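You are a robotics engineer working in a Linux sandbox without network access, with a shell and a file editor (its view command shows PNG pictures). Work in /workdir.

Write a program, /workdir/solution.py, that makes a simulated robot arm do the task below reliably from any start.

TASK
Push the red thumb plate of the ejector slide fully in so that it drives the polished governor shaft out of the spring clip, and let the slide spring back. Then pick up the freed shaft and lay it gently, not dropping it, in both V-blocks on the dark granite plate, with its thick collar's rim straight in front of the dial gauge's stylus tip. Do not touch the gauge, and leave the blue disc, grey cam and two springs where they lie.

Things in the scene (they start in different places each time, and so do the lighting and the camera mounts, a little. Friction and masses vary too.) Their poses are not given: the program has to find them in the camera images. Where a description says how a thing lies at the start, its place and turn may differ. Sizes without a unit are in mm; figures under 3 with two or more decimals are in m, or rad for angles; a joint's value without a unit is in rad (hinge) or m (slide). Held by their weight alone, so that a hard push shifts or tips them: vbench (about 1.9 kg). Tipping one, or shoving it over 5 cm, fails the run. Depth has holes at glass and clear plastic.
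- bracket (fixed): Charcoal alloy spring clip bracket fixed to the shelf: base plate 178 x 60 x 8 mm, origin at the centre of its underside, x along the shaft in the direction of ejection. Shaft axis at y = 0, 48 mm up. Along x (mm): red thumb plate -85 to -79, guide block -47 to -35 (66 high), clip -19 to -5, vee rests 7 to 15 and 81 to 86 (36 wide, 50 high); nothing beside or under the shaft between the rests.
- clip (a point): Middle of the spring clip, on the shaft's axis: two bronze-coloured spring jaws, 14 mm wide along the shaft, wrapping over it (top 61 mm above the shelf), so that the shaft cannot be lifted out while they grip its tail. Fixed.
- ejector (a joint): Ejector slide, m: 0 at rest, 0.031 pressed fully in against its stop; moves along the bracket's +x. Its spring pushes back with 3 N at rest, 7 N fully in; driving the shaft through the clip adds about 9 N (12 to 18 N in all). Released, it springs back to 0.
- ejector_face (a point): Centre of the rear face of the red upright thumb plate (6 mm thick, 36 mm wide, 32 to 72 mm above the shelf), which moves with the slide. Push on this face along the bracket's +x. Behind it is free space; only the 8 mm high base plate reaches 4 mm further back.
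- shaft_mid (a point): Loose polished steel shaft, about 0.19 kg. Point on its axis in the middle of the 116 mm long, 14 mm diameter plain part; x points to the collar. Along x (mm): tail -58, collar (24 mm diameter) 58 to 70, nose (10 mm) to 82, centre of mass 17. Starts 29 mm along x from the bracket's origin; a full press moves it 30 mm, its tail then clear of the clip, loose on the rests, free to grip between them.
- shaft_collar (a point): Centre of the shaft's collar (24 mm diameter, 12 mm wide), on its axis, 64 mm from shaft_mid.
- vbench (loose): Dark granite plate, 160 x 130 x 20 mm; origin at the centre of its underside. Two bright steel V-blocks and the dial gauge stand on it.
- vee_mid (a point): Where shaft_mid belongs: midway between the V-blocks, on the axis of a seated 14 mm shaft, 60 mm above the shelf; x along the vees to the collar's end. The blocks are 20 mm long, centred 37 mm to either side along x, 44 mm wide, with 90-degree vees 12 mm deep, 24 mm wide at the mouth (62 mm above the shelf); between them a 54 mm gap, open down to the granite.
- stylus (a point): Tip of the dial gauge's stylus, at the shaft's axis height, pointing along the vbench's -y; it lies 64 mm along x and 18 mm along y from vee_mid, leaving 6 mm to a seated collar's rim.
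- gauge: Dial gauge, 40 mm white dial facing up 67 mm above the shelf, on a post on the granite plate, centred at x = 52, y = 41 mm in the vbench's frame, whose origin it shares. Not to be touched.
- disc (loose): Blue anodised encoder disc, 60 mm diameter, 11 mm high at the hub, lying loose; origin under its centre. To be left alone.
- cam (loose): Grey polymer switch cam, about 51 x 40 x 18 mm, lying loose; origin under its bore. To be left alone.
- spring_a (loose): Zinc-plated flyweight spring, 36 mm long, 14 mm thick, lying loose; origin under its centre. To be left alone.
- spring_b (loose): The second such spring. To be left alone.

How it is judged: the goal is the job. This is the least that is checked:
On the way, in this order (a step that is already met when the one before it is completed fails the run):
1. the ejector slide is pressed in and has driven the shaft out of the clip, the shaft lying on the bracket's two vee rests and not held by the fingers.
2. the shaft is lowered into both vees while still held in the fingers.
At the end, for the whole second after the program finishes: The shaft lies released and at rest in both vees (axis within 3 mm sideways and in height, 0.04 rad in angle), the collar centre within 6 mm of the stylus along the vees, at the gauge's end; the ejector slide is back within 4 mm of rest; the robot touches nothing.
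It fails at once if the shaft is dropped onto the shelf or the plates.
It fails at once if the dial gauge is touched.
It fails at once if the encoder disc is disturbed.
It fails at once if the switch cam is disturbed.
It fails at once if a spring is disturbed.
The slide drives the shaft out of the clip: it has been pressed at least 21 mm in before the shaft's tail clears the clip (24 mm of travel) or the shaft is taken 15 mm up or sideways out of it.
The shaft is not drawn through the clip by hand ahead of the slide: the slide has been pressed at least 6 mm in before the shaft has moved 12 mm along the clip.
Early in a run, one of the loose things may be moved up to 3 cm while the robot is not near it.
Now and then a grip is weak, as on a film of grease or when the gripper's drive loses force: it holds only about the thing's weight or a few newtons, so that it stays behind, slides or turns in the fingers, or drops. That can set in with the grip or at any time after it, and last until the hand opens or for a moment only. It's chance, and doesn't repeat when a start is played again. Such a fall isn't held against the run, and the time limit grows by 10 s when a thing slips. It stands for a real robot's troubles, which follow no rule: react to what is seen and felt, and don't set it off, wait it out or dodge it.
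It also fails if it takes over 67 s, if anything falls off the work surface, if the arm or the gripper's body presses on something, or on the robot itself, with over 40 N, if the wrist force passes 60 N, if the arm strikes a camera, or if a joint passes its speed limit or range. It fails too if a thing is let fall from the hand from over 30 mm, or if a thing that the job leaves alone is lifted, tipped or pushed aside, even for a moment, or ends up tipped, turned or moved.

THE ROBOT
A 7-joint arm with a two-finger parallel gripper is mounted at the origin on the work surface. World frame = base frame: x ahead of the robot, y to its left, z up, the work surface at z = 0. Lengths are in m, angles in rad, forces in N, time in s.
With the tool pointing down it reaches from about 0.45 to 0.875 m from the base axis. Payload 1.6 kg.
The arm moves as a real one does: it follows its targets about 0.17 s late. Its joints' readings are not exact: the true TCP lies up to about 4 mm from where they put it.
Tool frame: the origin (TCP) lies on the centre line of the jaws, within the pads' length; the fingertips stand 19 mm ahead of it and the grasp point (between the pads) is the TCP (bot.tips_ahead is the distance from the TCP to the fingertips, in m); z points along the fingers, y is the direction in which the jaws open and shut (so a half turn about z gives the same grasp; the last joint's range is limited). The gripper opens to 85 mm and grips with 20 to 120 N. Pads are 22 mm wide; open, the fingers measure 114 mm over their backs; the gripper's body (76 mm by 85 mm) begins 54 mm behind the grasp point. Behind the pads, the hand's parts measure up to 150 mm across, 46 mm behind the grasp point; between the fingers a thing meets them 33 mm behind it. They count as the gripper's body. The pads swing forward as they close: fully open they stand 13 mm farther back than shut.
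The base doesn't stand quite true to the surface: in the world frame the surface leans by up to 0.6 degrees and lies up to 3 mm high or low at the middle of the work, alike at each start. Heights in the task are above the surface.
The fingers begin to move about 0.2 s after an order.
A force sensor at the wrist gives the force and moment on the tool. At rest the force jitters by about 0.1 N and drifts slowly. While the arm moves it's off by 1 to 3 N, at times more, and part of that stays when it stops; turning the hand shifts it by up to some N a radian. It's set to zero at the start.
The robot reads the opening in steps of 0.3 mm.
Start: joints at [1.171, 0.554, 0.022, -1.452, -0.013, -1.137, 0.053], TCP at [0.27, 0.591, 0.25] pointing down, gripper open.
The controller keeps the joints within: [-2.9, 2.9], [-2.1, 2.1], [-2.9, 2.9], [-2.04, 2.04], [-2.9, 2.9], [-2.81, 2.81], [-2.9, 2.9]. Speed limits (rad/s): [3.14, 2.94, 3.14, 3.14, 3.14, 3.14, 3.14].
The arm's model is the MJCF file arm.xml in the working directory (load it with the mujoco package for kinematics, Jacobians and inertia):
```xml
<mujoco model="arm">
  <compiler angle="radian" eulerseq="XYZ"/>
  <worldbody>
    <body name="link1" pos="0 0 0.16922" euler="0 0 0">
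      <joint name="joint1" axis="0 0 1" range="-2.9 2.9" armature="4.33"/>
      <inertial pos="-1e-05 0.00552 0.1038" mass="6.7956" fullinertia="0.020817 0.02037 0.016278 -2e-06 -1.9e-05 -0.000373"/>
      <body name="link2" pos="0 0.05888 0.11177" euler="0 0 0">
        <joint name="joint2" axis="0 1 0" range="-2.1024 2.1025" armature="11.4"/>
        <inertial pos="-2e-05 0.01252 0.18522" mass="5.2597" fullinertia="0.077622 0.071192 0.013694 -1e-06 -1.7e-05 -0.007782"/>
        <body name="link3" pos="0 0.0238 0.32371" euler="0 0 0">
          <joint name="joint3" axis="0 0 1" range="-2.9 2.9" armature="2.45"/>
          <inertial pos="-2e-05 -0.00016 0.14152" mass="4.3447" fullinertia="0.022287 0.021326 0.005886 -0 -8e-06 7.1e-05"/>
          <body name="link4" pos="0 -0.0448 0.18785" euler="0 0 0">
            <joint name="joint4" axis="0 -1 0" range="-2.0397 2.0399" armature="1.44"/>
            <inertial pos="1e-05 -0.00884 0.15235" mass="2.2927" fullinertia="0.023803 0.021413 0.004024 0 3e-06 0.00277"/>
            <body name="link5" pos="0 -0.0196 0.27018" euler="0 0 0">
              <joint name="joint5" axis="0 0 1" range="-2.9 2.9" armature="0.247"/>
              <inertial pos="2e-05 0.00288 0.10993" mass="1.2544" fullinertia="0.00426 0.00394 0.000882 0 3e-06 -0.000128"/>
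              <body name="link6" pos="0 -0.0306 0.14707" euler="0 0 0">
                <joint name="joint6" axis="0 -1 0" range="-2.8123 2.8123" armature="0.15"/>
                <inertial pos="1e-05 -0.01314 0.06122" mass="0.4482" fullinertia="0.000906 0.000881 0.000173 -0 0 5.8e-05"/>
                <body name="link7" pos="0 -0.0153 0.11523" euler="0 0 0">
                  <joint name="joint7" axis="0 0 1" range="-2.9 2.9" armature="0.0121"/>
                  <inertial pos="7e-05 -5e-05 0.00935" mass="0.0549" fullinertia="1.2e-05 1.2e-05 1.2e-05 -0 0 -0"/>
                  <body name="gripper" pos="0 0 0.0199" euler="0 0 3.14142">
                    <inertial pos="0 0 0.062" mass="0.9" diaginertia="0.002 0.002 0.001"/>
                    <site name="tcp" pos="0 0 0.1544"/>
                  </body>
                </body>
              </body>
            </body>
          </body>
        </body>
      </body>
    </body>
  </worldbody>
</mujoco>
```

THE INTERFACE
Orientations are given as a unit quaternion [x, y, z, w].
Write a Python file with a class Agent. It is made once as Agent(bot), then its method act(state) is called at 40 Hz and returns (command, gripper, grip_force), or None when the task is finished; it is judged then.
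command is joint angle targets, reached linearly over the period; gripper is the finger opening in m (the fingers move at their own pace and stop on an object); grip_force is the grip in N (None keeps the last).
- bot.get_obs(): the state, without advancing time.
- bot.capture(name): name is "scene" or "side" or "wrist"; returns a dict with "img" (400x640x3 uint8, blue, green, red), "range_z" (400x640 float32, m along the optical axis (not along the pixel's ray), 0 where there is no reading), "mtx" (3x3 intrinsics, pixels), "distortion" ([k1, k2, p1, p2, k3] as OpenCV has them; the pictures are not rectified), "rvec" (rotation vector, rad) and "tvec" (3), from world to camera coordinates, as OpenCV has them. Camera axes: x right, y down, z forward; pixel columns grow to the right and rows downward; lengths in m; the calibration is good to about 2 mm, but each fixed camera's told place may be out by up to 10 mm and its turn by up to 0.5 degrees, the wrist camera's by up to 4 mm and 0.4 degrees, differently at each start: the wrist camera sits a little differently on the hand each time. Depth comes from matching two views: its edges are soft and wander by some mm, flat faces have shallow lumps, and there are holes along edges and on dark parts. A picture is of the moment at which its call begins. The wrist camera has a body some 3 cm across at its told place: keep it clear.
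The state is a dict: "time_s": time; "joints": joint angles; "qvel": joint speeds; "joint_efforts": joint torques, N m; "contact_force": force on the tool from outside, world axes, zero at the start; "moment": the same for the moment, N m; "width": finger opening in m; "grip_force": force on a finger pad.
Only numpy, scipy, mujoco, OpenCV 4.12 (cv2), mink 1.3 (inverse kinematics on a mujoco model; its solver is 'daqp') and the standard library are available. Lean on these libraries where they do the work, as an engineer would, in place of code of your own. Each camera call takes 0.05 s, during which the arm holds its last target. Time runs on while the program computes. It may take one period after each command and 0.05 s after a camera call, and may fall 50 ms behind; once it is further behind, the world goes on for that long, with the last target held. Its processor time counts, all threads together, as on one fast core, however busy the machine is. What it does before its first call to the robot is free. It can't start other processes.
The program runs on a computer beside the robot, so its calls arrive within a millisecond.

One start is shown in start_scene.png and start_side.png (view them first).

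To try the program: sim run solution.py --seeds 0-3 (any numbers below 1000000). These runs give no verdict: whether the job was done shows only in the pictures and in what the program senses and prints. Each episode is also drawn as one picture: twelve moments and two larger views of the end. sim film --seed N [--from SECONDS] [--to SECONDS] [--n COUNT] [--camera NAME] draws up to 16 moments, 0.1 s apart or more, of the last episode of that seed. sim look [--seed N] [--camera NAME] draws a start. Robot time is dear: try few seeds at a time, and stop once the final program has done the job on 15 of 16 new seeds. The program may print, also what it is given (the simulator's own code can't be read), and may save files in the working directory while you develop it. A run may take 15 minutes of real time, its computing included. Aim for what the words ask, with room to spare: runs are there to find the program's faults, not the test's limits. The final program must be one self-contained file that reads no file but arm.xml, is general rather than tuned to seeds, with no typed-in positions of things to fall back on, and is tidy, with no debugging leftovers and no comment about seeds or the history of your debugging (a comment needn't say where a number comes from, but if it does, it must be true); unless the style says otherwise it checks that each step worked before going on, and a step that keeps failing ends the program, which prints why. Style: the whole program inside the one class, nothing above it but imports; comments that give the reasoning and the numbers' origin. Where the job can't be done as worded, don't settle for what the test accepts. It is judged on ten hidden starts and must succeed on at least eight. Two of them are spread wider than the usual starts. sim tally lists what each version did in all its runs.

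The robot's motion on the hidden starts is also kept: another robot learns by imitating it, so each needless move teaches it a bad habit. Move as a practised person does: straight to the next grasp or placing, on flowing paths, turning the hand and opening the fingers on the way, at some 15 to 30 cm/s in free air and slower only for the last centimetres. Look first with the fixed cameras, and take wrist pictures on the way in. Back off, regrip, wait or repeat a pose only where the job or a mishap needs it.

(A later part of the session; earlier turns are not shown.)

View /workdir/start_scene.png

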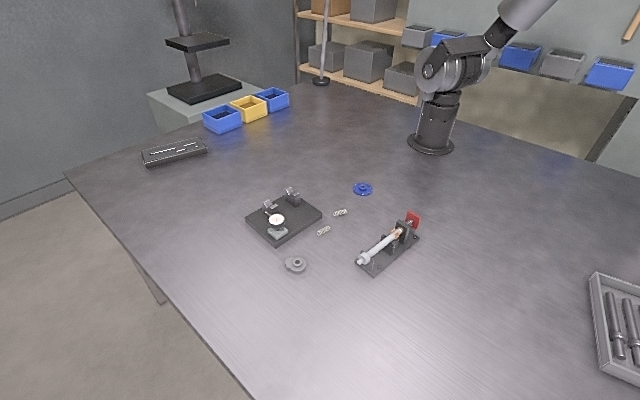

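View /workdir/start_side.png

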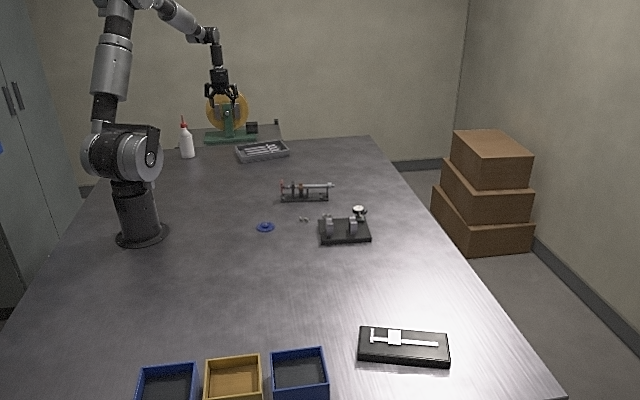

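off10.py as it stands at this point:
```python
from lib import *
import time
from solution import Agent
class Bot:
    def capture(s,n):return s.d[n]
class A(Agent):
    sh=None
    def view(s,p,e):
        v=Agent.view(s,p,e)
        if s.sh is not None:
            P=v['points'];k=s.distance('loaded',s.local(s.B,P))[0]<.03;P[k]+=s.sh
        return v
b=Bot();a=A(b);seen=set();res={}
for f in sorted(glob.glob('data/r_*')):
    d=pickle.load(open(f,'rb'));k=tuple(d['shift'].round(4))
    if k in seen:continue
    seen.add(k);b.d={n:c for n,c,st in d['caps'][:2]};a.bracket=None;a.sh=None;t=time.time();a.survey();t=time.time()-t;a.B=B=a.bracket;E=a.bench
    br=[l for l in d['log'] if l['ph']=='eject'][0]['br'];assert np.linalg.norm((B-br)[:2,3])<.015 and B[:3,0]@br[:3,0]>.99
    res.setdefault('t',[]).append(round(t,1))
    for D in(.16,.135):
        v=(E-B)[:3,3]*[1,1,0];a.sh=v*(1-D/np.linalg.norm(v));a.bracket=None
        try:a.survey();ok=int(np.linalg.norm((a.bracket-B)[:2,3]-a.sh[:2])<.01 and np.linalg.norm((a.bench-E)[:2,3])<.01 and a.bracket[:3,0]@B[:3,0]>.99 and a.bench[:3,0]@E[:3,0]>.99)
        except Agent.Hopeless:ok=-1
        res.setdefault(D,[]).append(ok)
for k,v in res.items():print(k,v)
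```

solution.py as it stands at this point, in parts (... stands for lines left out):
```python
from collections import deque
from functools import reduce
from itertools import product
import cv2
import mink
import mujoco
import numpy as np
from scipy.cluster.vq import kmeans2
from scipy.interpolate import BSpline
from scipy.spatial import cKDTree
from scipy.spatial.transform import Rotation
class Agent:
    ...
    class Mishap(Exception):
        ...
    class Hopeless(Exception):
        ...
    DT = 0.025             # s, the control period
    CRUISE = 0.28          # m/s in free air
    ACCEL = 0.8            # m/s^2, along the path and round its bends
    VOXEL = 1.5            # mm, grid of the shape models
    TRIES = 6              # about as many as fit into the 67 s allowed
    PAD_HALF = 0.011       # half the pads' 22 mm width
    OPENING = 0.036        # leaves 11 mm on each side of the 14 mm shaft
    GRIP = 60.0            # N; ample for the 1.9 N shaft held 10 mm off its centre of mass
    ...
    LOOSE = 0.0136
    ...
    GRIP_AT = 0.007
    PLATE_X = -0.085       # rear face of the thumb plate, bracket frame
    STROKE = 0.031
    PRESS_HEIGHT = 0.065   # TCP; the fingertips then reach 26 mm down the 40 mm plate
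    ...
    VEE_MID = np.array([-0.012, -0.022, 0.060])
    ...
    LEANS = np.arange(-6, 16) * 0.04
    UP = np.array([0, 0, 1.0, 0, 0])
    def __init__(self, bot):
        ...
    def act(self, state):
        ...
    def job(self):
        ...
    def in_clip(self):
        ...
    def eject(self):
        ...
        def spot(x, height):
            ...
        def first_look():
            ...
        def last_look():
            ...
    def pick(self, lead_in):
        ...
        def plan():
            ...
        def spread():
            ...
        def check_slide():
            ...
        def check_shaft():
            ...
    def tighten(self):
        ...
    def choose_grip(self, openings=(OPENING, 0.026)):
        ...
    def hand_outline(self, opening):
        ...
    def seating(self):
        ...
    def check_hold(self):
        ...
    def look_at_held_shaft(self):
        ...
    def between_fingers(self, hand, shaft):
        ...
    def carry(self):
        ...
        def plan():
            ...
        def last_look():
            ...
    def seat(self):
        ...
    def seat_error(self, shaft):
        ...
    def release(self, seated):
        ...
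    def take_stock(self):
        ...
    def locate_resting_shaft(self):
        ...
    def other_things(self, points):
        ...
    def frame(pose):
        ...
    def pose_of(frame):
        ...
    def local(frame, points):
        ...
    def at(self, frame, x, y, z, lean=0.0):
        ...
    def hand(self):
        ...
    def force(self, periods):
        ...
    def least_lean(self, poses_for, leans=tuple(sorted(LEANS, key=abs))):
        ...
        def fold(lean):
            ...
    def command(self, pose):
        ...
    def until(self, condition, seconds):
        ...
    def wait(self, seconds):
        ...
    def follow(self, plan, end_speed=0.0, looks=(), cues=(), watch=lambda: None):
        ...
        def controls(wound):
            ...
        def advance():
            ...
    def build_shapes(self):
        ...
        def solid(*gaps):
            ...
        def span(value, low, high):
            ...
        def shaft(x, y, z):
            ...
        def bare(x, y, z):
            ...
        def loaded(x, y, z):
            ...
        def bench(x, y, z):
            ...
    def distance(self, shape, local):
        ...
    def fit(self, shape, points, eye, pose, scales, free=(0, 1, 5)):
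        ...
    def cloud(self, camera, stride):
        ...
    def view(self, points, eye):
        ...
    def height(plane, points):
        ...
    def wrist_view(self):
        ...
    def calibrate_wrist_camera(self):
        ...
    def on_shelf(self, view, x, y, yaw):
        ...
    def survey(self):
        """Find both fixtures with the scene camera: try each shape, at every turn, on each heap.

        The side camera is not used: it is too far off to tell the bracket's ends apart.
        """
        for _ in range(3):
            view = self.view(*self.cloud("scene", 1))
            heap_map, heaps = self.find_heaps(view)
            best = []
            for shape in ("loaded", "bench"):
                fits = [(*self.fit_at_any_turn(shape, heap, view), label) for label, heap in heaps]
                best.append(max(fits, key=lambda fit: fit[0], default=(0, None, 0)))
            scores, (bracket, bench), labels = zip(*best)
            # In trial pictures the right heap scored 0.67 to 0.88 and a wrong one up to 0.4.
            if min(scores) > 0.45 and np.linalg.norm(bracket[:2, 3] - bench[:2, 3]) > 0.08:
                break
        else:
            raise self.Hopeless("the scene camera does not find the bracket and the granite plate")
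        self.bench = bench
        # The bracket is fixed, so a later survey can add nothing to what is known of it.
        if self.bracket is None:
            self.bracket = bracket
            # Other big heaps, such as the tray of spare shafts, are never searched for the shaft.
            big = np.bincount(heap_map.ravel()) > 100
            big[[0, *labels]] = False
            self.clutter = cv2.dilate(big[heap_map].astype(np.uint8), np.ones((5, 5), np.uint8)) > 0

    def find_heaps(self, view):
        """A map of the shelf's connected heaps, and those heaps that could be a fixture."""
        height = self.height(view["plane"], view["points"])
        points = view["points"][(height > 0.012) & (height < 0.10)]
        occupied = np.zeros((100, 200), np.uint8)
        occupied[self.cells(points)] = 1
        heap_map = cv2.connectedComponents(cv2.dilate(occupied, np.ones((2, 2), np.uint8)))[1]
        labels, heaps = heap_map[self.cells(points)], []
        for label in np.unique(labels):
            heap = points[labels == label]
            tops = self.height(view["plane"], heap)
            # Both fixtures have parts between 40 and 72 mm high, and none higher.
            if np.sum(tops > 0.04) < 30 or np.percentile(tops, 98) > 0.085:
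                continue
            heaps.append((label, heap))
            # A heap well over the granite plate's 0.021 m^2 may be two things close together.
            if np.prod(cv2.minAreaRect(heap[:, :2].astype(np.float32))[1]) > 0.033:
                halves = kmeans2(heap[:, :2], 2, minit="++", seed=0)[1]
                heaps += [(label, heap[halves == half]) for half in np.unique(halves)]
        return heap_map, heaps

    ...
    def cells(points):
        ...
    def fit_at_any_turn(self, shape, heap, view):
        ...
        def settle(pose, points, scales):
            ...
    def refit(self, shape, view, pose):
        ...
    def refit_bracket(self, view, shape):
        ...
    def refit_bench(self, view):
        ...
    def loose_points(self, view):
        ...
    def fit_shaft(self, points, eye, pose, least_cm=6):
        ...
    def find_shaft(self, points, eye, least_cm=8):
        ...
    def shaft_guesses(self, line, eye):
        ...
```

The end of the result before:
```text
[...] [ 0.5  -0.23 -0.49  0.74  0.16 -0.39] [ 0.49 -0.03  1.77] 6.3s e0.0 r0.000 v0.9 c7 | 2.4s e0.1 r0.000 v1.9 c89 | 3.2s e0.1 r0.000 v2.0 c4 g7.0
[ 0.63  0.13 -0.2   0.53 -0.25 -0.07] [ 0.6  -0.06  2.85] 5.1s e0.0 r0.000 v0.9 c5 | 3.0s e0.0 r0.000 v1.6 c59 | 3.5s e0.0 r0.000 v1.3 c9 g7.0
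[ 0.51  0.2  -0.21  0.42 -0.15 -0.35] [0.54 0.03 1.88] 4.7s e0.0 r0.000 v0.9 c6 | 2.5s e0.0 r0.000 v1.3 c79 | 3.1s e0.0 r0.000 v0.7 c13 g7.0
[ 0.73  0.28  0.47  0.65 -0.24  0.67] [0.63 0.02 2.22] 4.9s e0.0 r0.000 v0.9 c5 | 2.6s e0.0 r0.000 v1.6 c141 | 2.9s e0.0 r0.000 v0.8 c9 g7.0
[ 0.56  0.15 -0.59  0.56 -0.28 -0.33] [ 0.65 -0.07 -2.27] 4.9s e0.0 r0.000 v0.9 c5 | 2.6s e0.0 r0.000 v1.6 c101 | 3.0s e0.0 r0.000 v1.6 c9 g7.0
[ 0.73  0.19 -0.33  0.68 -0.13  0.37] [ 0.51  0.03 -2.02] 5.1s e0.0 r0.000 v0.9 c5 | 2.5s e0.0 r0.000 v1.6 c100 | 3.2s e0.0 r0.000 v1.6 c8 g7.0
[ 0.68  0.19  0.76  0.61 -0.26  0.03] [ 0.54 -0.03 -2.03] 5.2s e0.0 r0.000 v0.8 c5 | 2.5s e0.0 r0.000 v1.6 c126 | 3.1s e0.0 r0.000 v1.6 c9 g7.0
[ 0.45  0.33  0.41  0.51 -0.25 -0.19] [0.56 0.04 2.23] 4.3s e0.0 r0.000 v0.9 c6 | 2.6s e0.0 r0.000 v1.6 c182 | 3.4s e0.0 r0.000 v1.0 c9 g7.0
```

```bash
cd /workdir; python3 - <<'E'
s=open('solution.py').read()
def rep(a,b):
    global s
    assert s.count(a)==1,a;s=s.replace(a,b)
rep('''        for _ in range(3):
            view = self.view(*self.cloud("scene", 1))
            heap_map, heaps = self.find_heaps(view)''','''        for split in (False, True, True):
            view = self.view(*self.cloud("scene", 1))
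            heap_map, heaps = self.find_heaps(view, split)''')
rep("def find_heaps(self, view):","def find_heaps(self, view, split):")
rep("if np.prod(cv2","if split and np.prod(cv2")
open('solution.py','w').write(s)
E
python3 off10.py; sim run solution.py --seeds 100-107 | grep -v drawn
```

```text
t [0.4, 0.3, 0.3, 0.3, 0.3, 0.4, 0.4, 0.4, 0.3, 0.4, 0.3, 0.3, 0.3, 0.3, 0.3, 0.4, 0.3, 0.3, 0.3, 0.3, 0.2, 0.3, 0.4, 0.3, 0.3, 0.4, 0.4, 0.3, 0.3, 0.2, 0.3, 0.3, 0.2, 0.3, 0.3, 0.3]
0.16 [1, 1, 1, 1, 1, 1, 1, 1, 1, 1, 1, 1, 1, 1, 1, 1, 1, 1, 1, 1, 1, 1, 1, 1, 1, 1, 1, 1, 1, 1, 1, 1, 1, 1, 1, 1]
0.135 [1, 1, 1, 1, 1, -1, 1, -1, 1, 1, 1, 1, -1, -1, 1, -1, 1, 1, 1, 1, 1, 1, -1, 1, -1, 1, 1, 1, -1, 1, 1, 1, 1, 1, 1, 1]
seed 100: ran (12.17 s, 0.12 s of it while the program computed)
  peaks (forces smoothed over 0.04 s; joint_speed as a share of its limit): {'wrist_N': 18.42, 'joint_speed': 0.28}
  printed:
    Done: the collar is +0.2 mm from the stylus along the vees, the axis -0.2 mm sideways and -0.1 mm high.
seed 101: ran (13.17 s, 0.1 s of it while the program computed)
  peaks (forces smoothed over 0.04 s; joint_speed as a share of its limit): {'wrist_N': 15.41, 'joint_speed': 0.23}
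  printed:
    Done: the collar is +0.7 mm from the stylus along the vees, the axis +0.3 mm sideways and -0.0 mm high.
seed 102: ran (12.06 s, 0.13 s of it while the program computed)
  peaks (forces smoothed over 0.04 s; joint_speed as a share of its limit): {'wrist_N': 24.53, 'joint_speed': 0.21}
  printed:
    Done: the collar is +0.2 mm from the stylus along the vees, the axis +0.4 mm sideways and -0.0 mm high.
seed 103: ran (13.09 s, 0.09 s of it while the program computed)
  peaks (forces smoothed over 0.04 s; joint_speed as a share of its limit): {'wrist_N': 19.41, 'joint_speed': 0.34}
  printed:
    Done: the collar is +0.2 mm from the stylus along the vees, the axis -0.0 mm sideways and -0.1 mm high.
seed 104: ran (12.04 s, 0.12 s of it while the program computed)
  peaks (forces smoothed over 0.04 s; joint_speed as a share of its limit): {'wrist_N': 18.3, 'joint_speed': 0.2}
  printed:
    Done: the collar is +0.4 mm from the stylus along the vees, the axis -0.1 mm sideways and -0.1 mm high.
seed 105: ran (12.2 s, 0.15 s of it while the program computed)
  peaks (forces smoothed over 0.04 s; joint_speed as a share of its limit): {'wrist_N': 25.91, 'joint_speed': 0.26}
  printed:
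    Done: the collar is -0.4 mm from the stylus along the vees, the axis -0.1 mm sideways and -0.1 mm high.
seed 106: ran (12.94 s, 0.14 s of it while the program computed)
  peaks (forces smoothed over 0.04 s; joint_speed as a share of its limit): {'wrist_N': 17.87, 'joint_speed': 0.23}
  printed:
    Done: the collar is +0.1 mm from the stylus along the vees, the axis +0.9 mm sideways and -0.2 mm high.
seed 107: ran (12.72 s, 0.12 s of it while the program computed)
  peaks (forces smoothed over 0.04 s; joint_speed as a share of its limit): {'wrist_N': 18.48, 'joint_speed': 0.19}
  printed:
    Done: the collar is +0.8 mm from the stylus along the vees, the axis -0.8 mm sideways and -0.1 mm high.
8 run
```

```bash
cd /workdir; sim run solution.py --seeds 108-115 | grep -v drawn; python3 - <<'E'
import cv2,glob,numpy as np
ims=[]
for s in range(100,116):
    im=cv2.imread(glob.glob('pics/film_*_%d.png'%s)[0]);w=cv2.resize(im[675:,:600],(400,300));a=im[60:200,60:260];b=im[510:650,960:1160]
    ims.append(np.vstack([w,np.hstack([a,b])]))
cv2.imwrite('a.png',np.vstack([np.hstack(ims[i:i+4]) for i in range(0,16,4)]))
E
```

View /workdir/a.png

```text
seed 108: ran (12.74 s, 0.12 s of it while the program computed)
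  peaks (forces smoothed over 0.04 s; joint_speed as a share of its limit): {'wrist_N': 15.62, 'joint_speed': 0.26}
  printed:
    Done: the collar is +0.3 mm from the stylus along the vees, the axis +0.2 mm sideways and -0.1 mm high.
seed 109: ran (13.77 s, 0.17 s of it while the program computed)
  peaks (forces smoothed over 0.04 s; joint_speed as a share of its limit): {'wrist_N': 16.08, 'joint_speed': 0.17}
  printed:
    Done: the collar is +0.4 mm from the stylus along the vees, the axis +0.3 mm sideways and -0.0 mm high.
seed 110: ran (14.06 s, 0.11 s of it while the program computed)
  peaks (forces smoothed over 0.04 s; joint_speed as a share of its limit): {'wrist_N': 15.23, 'joint_speed': 0.16}
  printed:
    Done: the collar is +0.4 mm from the stylus along the vees, the axis -0.1 mm sideways and -0.2 mm high.
seed 111: ran (12.15 s, 0.12 s of it while the program computed)
  peaks (forces smoothed over 0.04 s; joint_speed as a share of its limit): {'wrist_N': 20.0, 'joint_speed': 0.24}
  printed:
    Done: the collar is +0.4 mm from the stylus along the vees, the axis -0.3 mm sideways and -0.2 mm high.
seed 112: ran (12.02 s, 0.17 s of it while the program computed)
  peaks (forces smoothed over 0.04 s; joint_speed as a share of its limit): {'wrist_N': 16.8, 'joint_speed': 0.18}
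  printed:
    Done: the collar is +0.2 mm from the stylus along the vees, the axis -0.3 mm sideways and +0.1 mm high.
seed 113: ran (12.37 s, 0.09 s of it while the program computed)
  peaks (forces smoothed over 0.04 s; joint_speed as a share of its limit): {'wrist_N': 16.48, 'joint_speed': 0.16}
  printed:
    Done: the collar is -0.2 mm from the stylus along the vees, the axis +0.2 mm sideways and -0.4 mm high.
seed 114: ran (14.65 s, 0.12 s of it while the program computed)
  peaks (forces smoothed over 0.04 s; joint_speed as a share of its limit): {'wrist_N': 19.66, 'joint_speed': 0.26}
  printed:
    Done: the collar is +0.4 mm from the stylus along the vees, the axis +0.8 mm sideways and -0.2 mm high.
seed 115: ran (14.87 s, 0.1 s of it while the program computed)
  peaks (forces smoothed over 0.04 s; joint_speed as a share of its limit): {'wrist_N': 19.24, 'joint_speed': 0.24}
  printed:
    Done: the collar is +0.8 mm from the stylus along the vees, the axis +0.2 mm sideways and -0.2 mm high.
8 run
```

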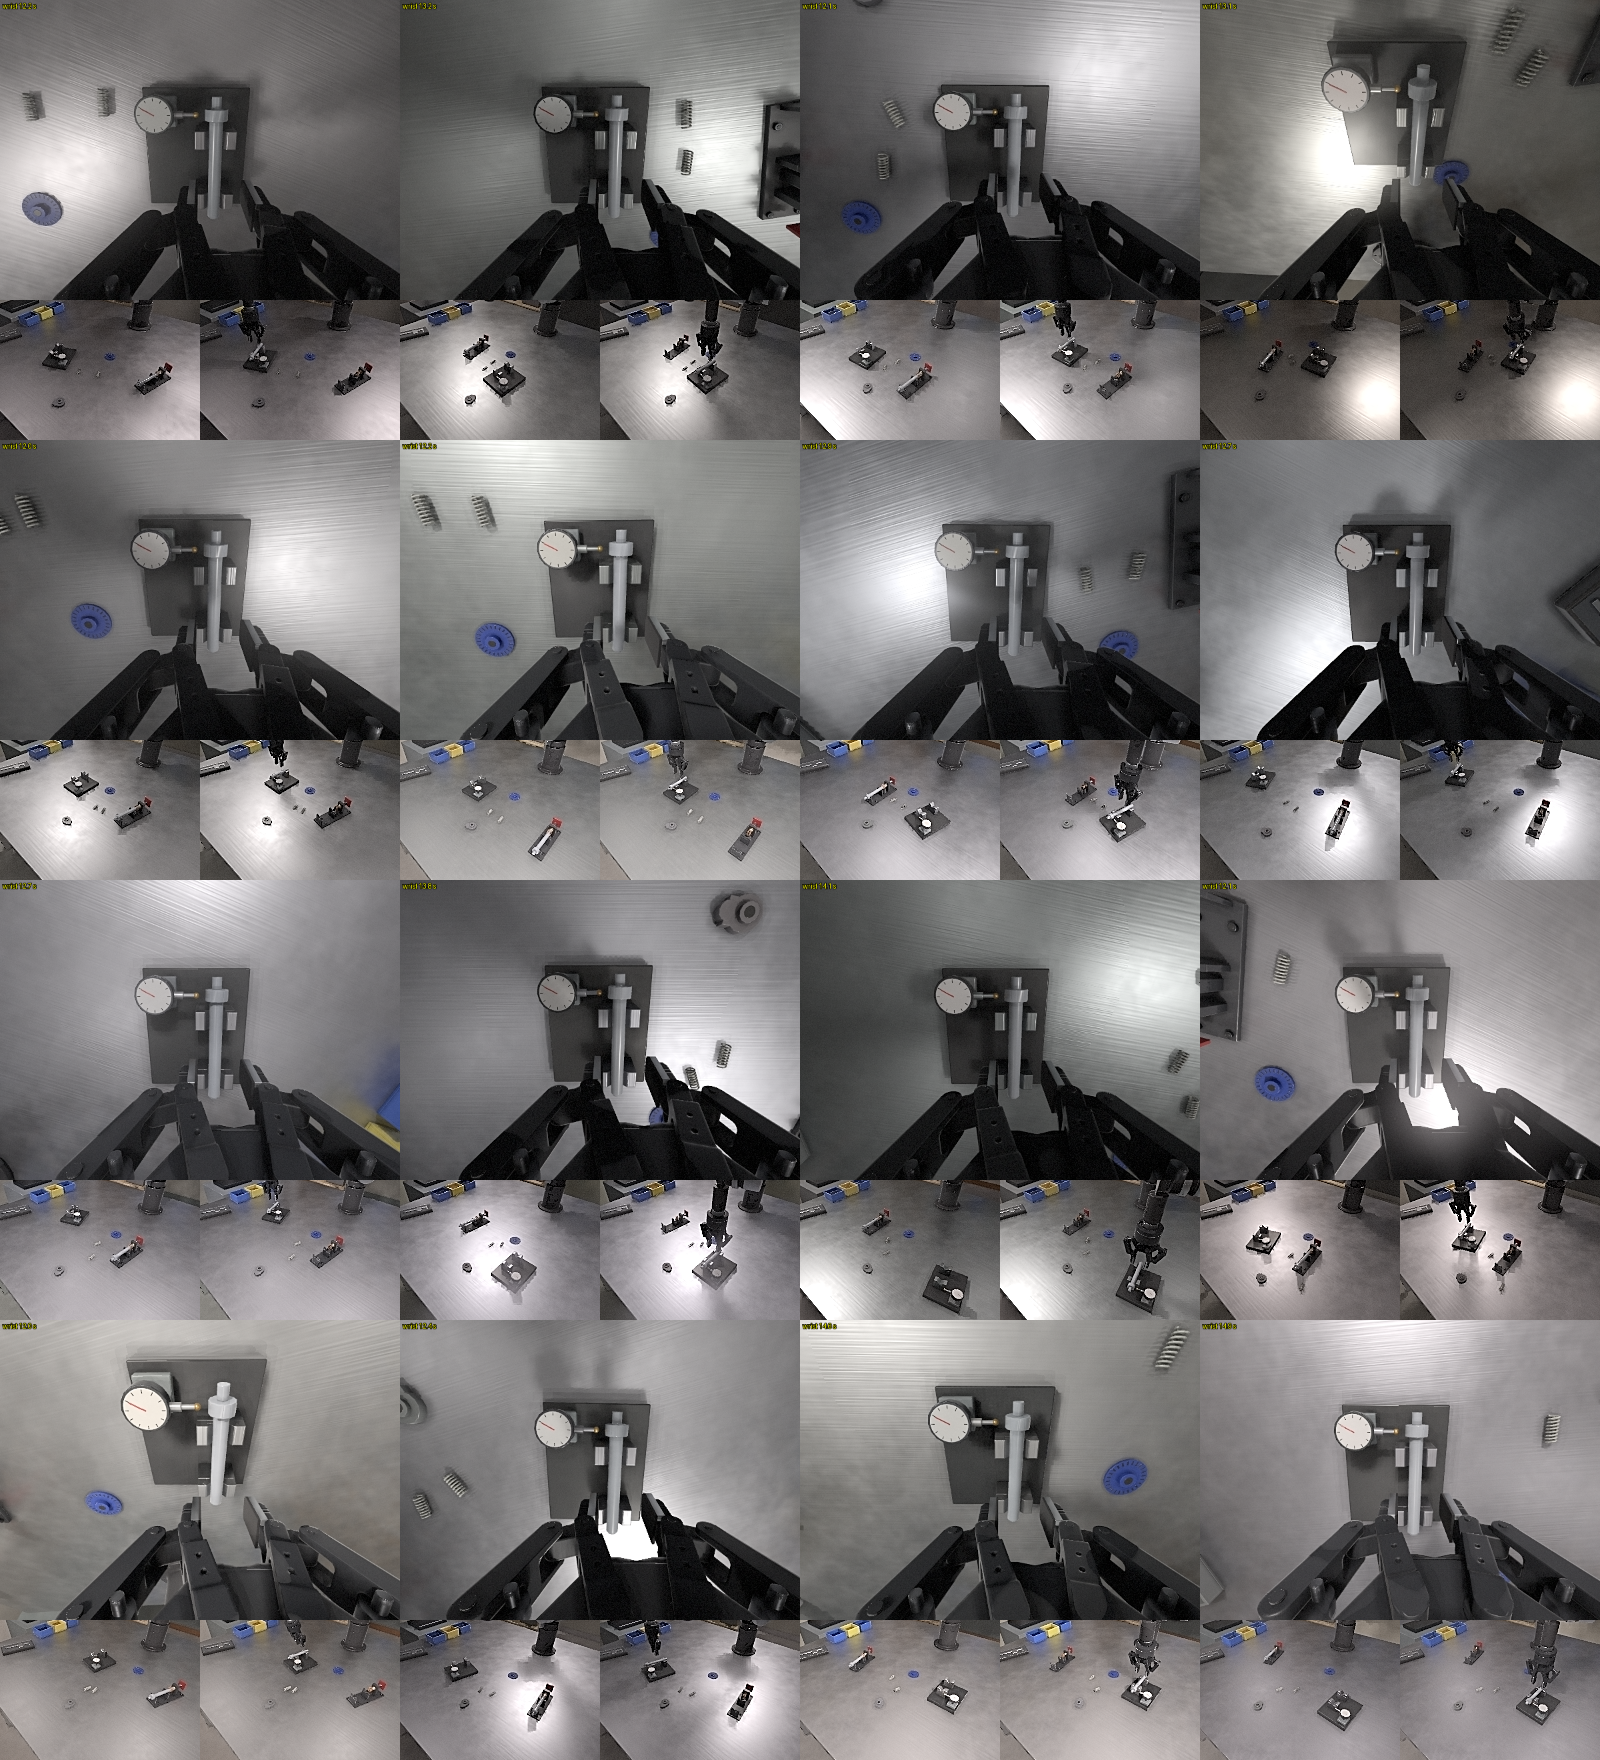

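```bash
cd /workdir; rm -rf data __pycache__ dev*.py off*.py probe*.py v[0-9]*.py kin.py lib.py edit.py inj.py gr.py show.py summ.py go*.sh a.png b.png; ls; sim tally solution.py | tail -5
```

```text
arm.xml
pics
solution.py
start_scene.png
start_side.png
version 21, dev41.py: 1 runs, on seeds 41; peak wrist force 18 N, highest fall 0 mm, largest shift of a thing to be left alone 0 mm
version 22, dev44.py: 1 runs, on seeds 44; peak wrist force 31 N, highest fall 0 mm, largest shift of a thing to be left alone 0 mm
version 23, dev45.py: 1 runs, on seeds 45; peak wrist force 18 N, highest fall 100 mm, largest shift of a thing to be left alone 0 mm
version 24, dev43.py: 1 runs, on seeds 43; peak wrist force 29 N, highest fall 0 mm, largest shift of a thing to be left alone 0 mm
version 25, solution.py as it stands: 16 runs, on seeds 100-115; peak wrist force 26 N, highest fall 0 mm, largest shift of a thing to be left alone 0 mm
```

```bash
cd /workdir; sim tally
```

```text
versions 1-13: 38 runs
version 14, dev36.py: 1 runs, on seeds 36; peak wrist force 16 N, highest fall 0 mm, largest shift of a thing to be left alone 0 mm
version 15, dev37.py: 1 runs, on seeds 37; peak wrist force 15 N, highest fall 0 mm, largest shift of a thing to be left alone 0 mm
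version 16, dev33.py: 1 runs, on seeds 33; peak wrist force 21 N, highest fall 64 mm, largest shift of a thing to be left alone 0 mm
version 17, dev42.py: 1 runs, on seeds 42; peak wrist force 26 N, highest fall 0 mm, largest shift of a thing to be left alone 0 mm
version 18, dev40.py: 1 runs, on seeds 40; peak wrist force 21 N, highest fall 0 mm, largest shift of a thing to be left alone 0 mm
version 19, dev33.py: 1 runs, on seeds 33; peak wrist force 21 N, highest fall 61 mm, largest shift of a thing to be left alone 0 mm
version 20, dev41.py: 1 runs, on seeds 41; peak wrist force 36 N, highest fall 0 mm, largest shift of a thing to be left alone 0 mm
version 21, dev41.py: 1 runs, on seeds 41; peak wrist force 18 N, highest fall 0 mm, largest shift of a thing to be left alone 0 mm
version 22, dev44.py: 1 runs, on seeds 44; peak wrist force 31 N, highest fall 0 mm, largest shift of a thing to be left alone 0 mm
version 23, dev45.py: 1 runs, on seeds 45; peak wrist force 18 N, highest fall 100 mm, largest shift of a thing to be left alone 0 mm
version 24, dev43.py: 1 runs, on seeds 43; peak wrist force 29 N, highest fall 0 mm, largest shift of a thing to be left alone 0 mm
version 25, solution.py as it stands: 16 runs, on seeds 100-115; peak wrist force 26 N, highest fall 0 mm, largest shift of a thing to be left alone 0 mm
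```

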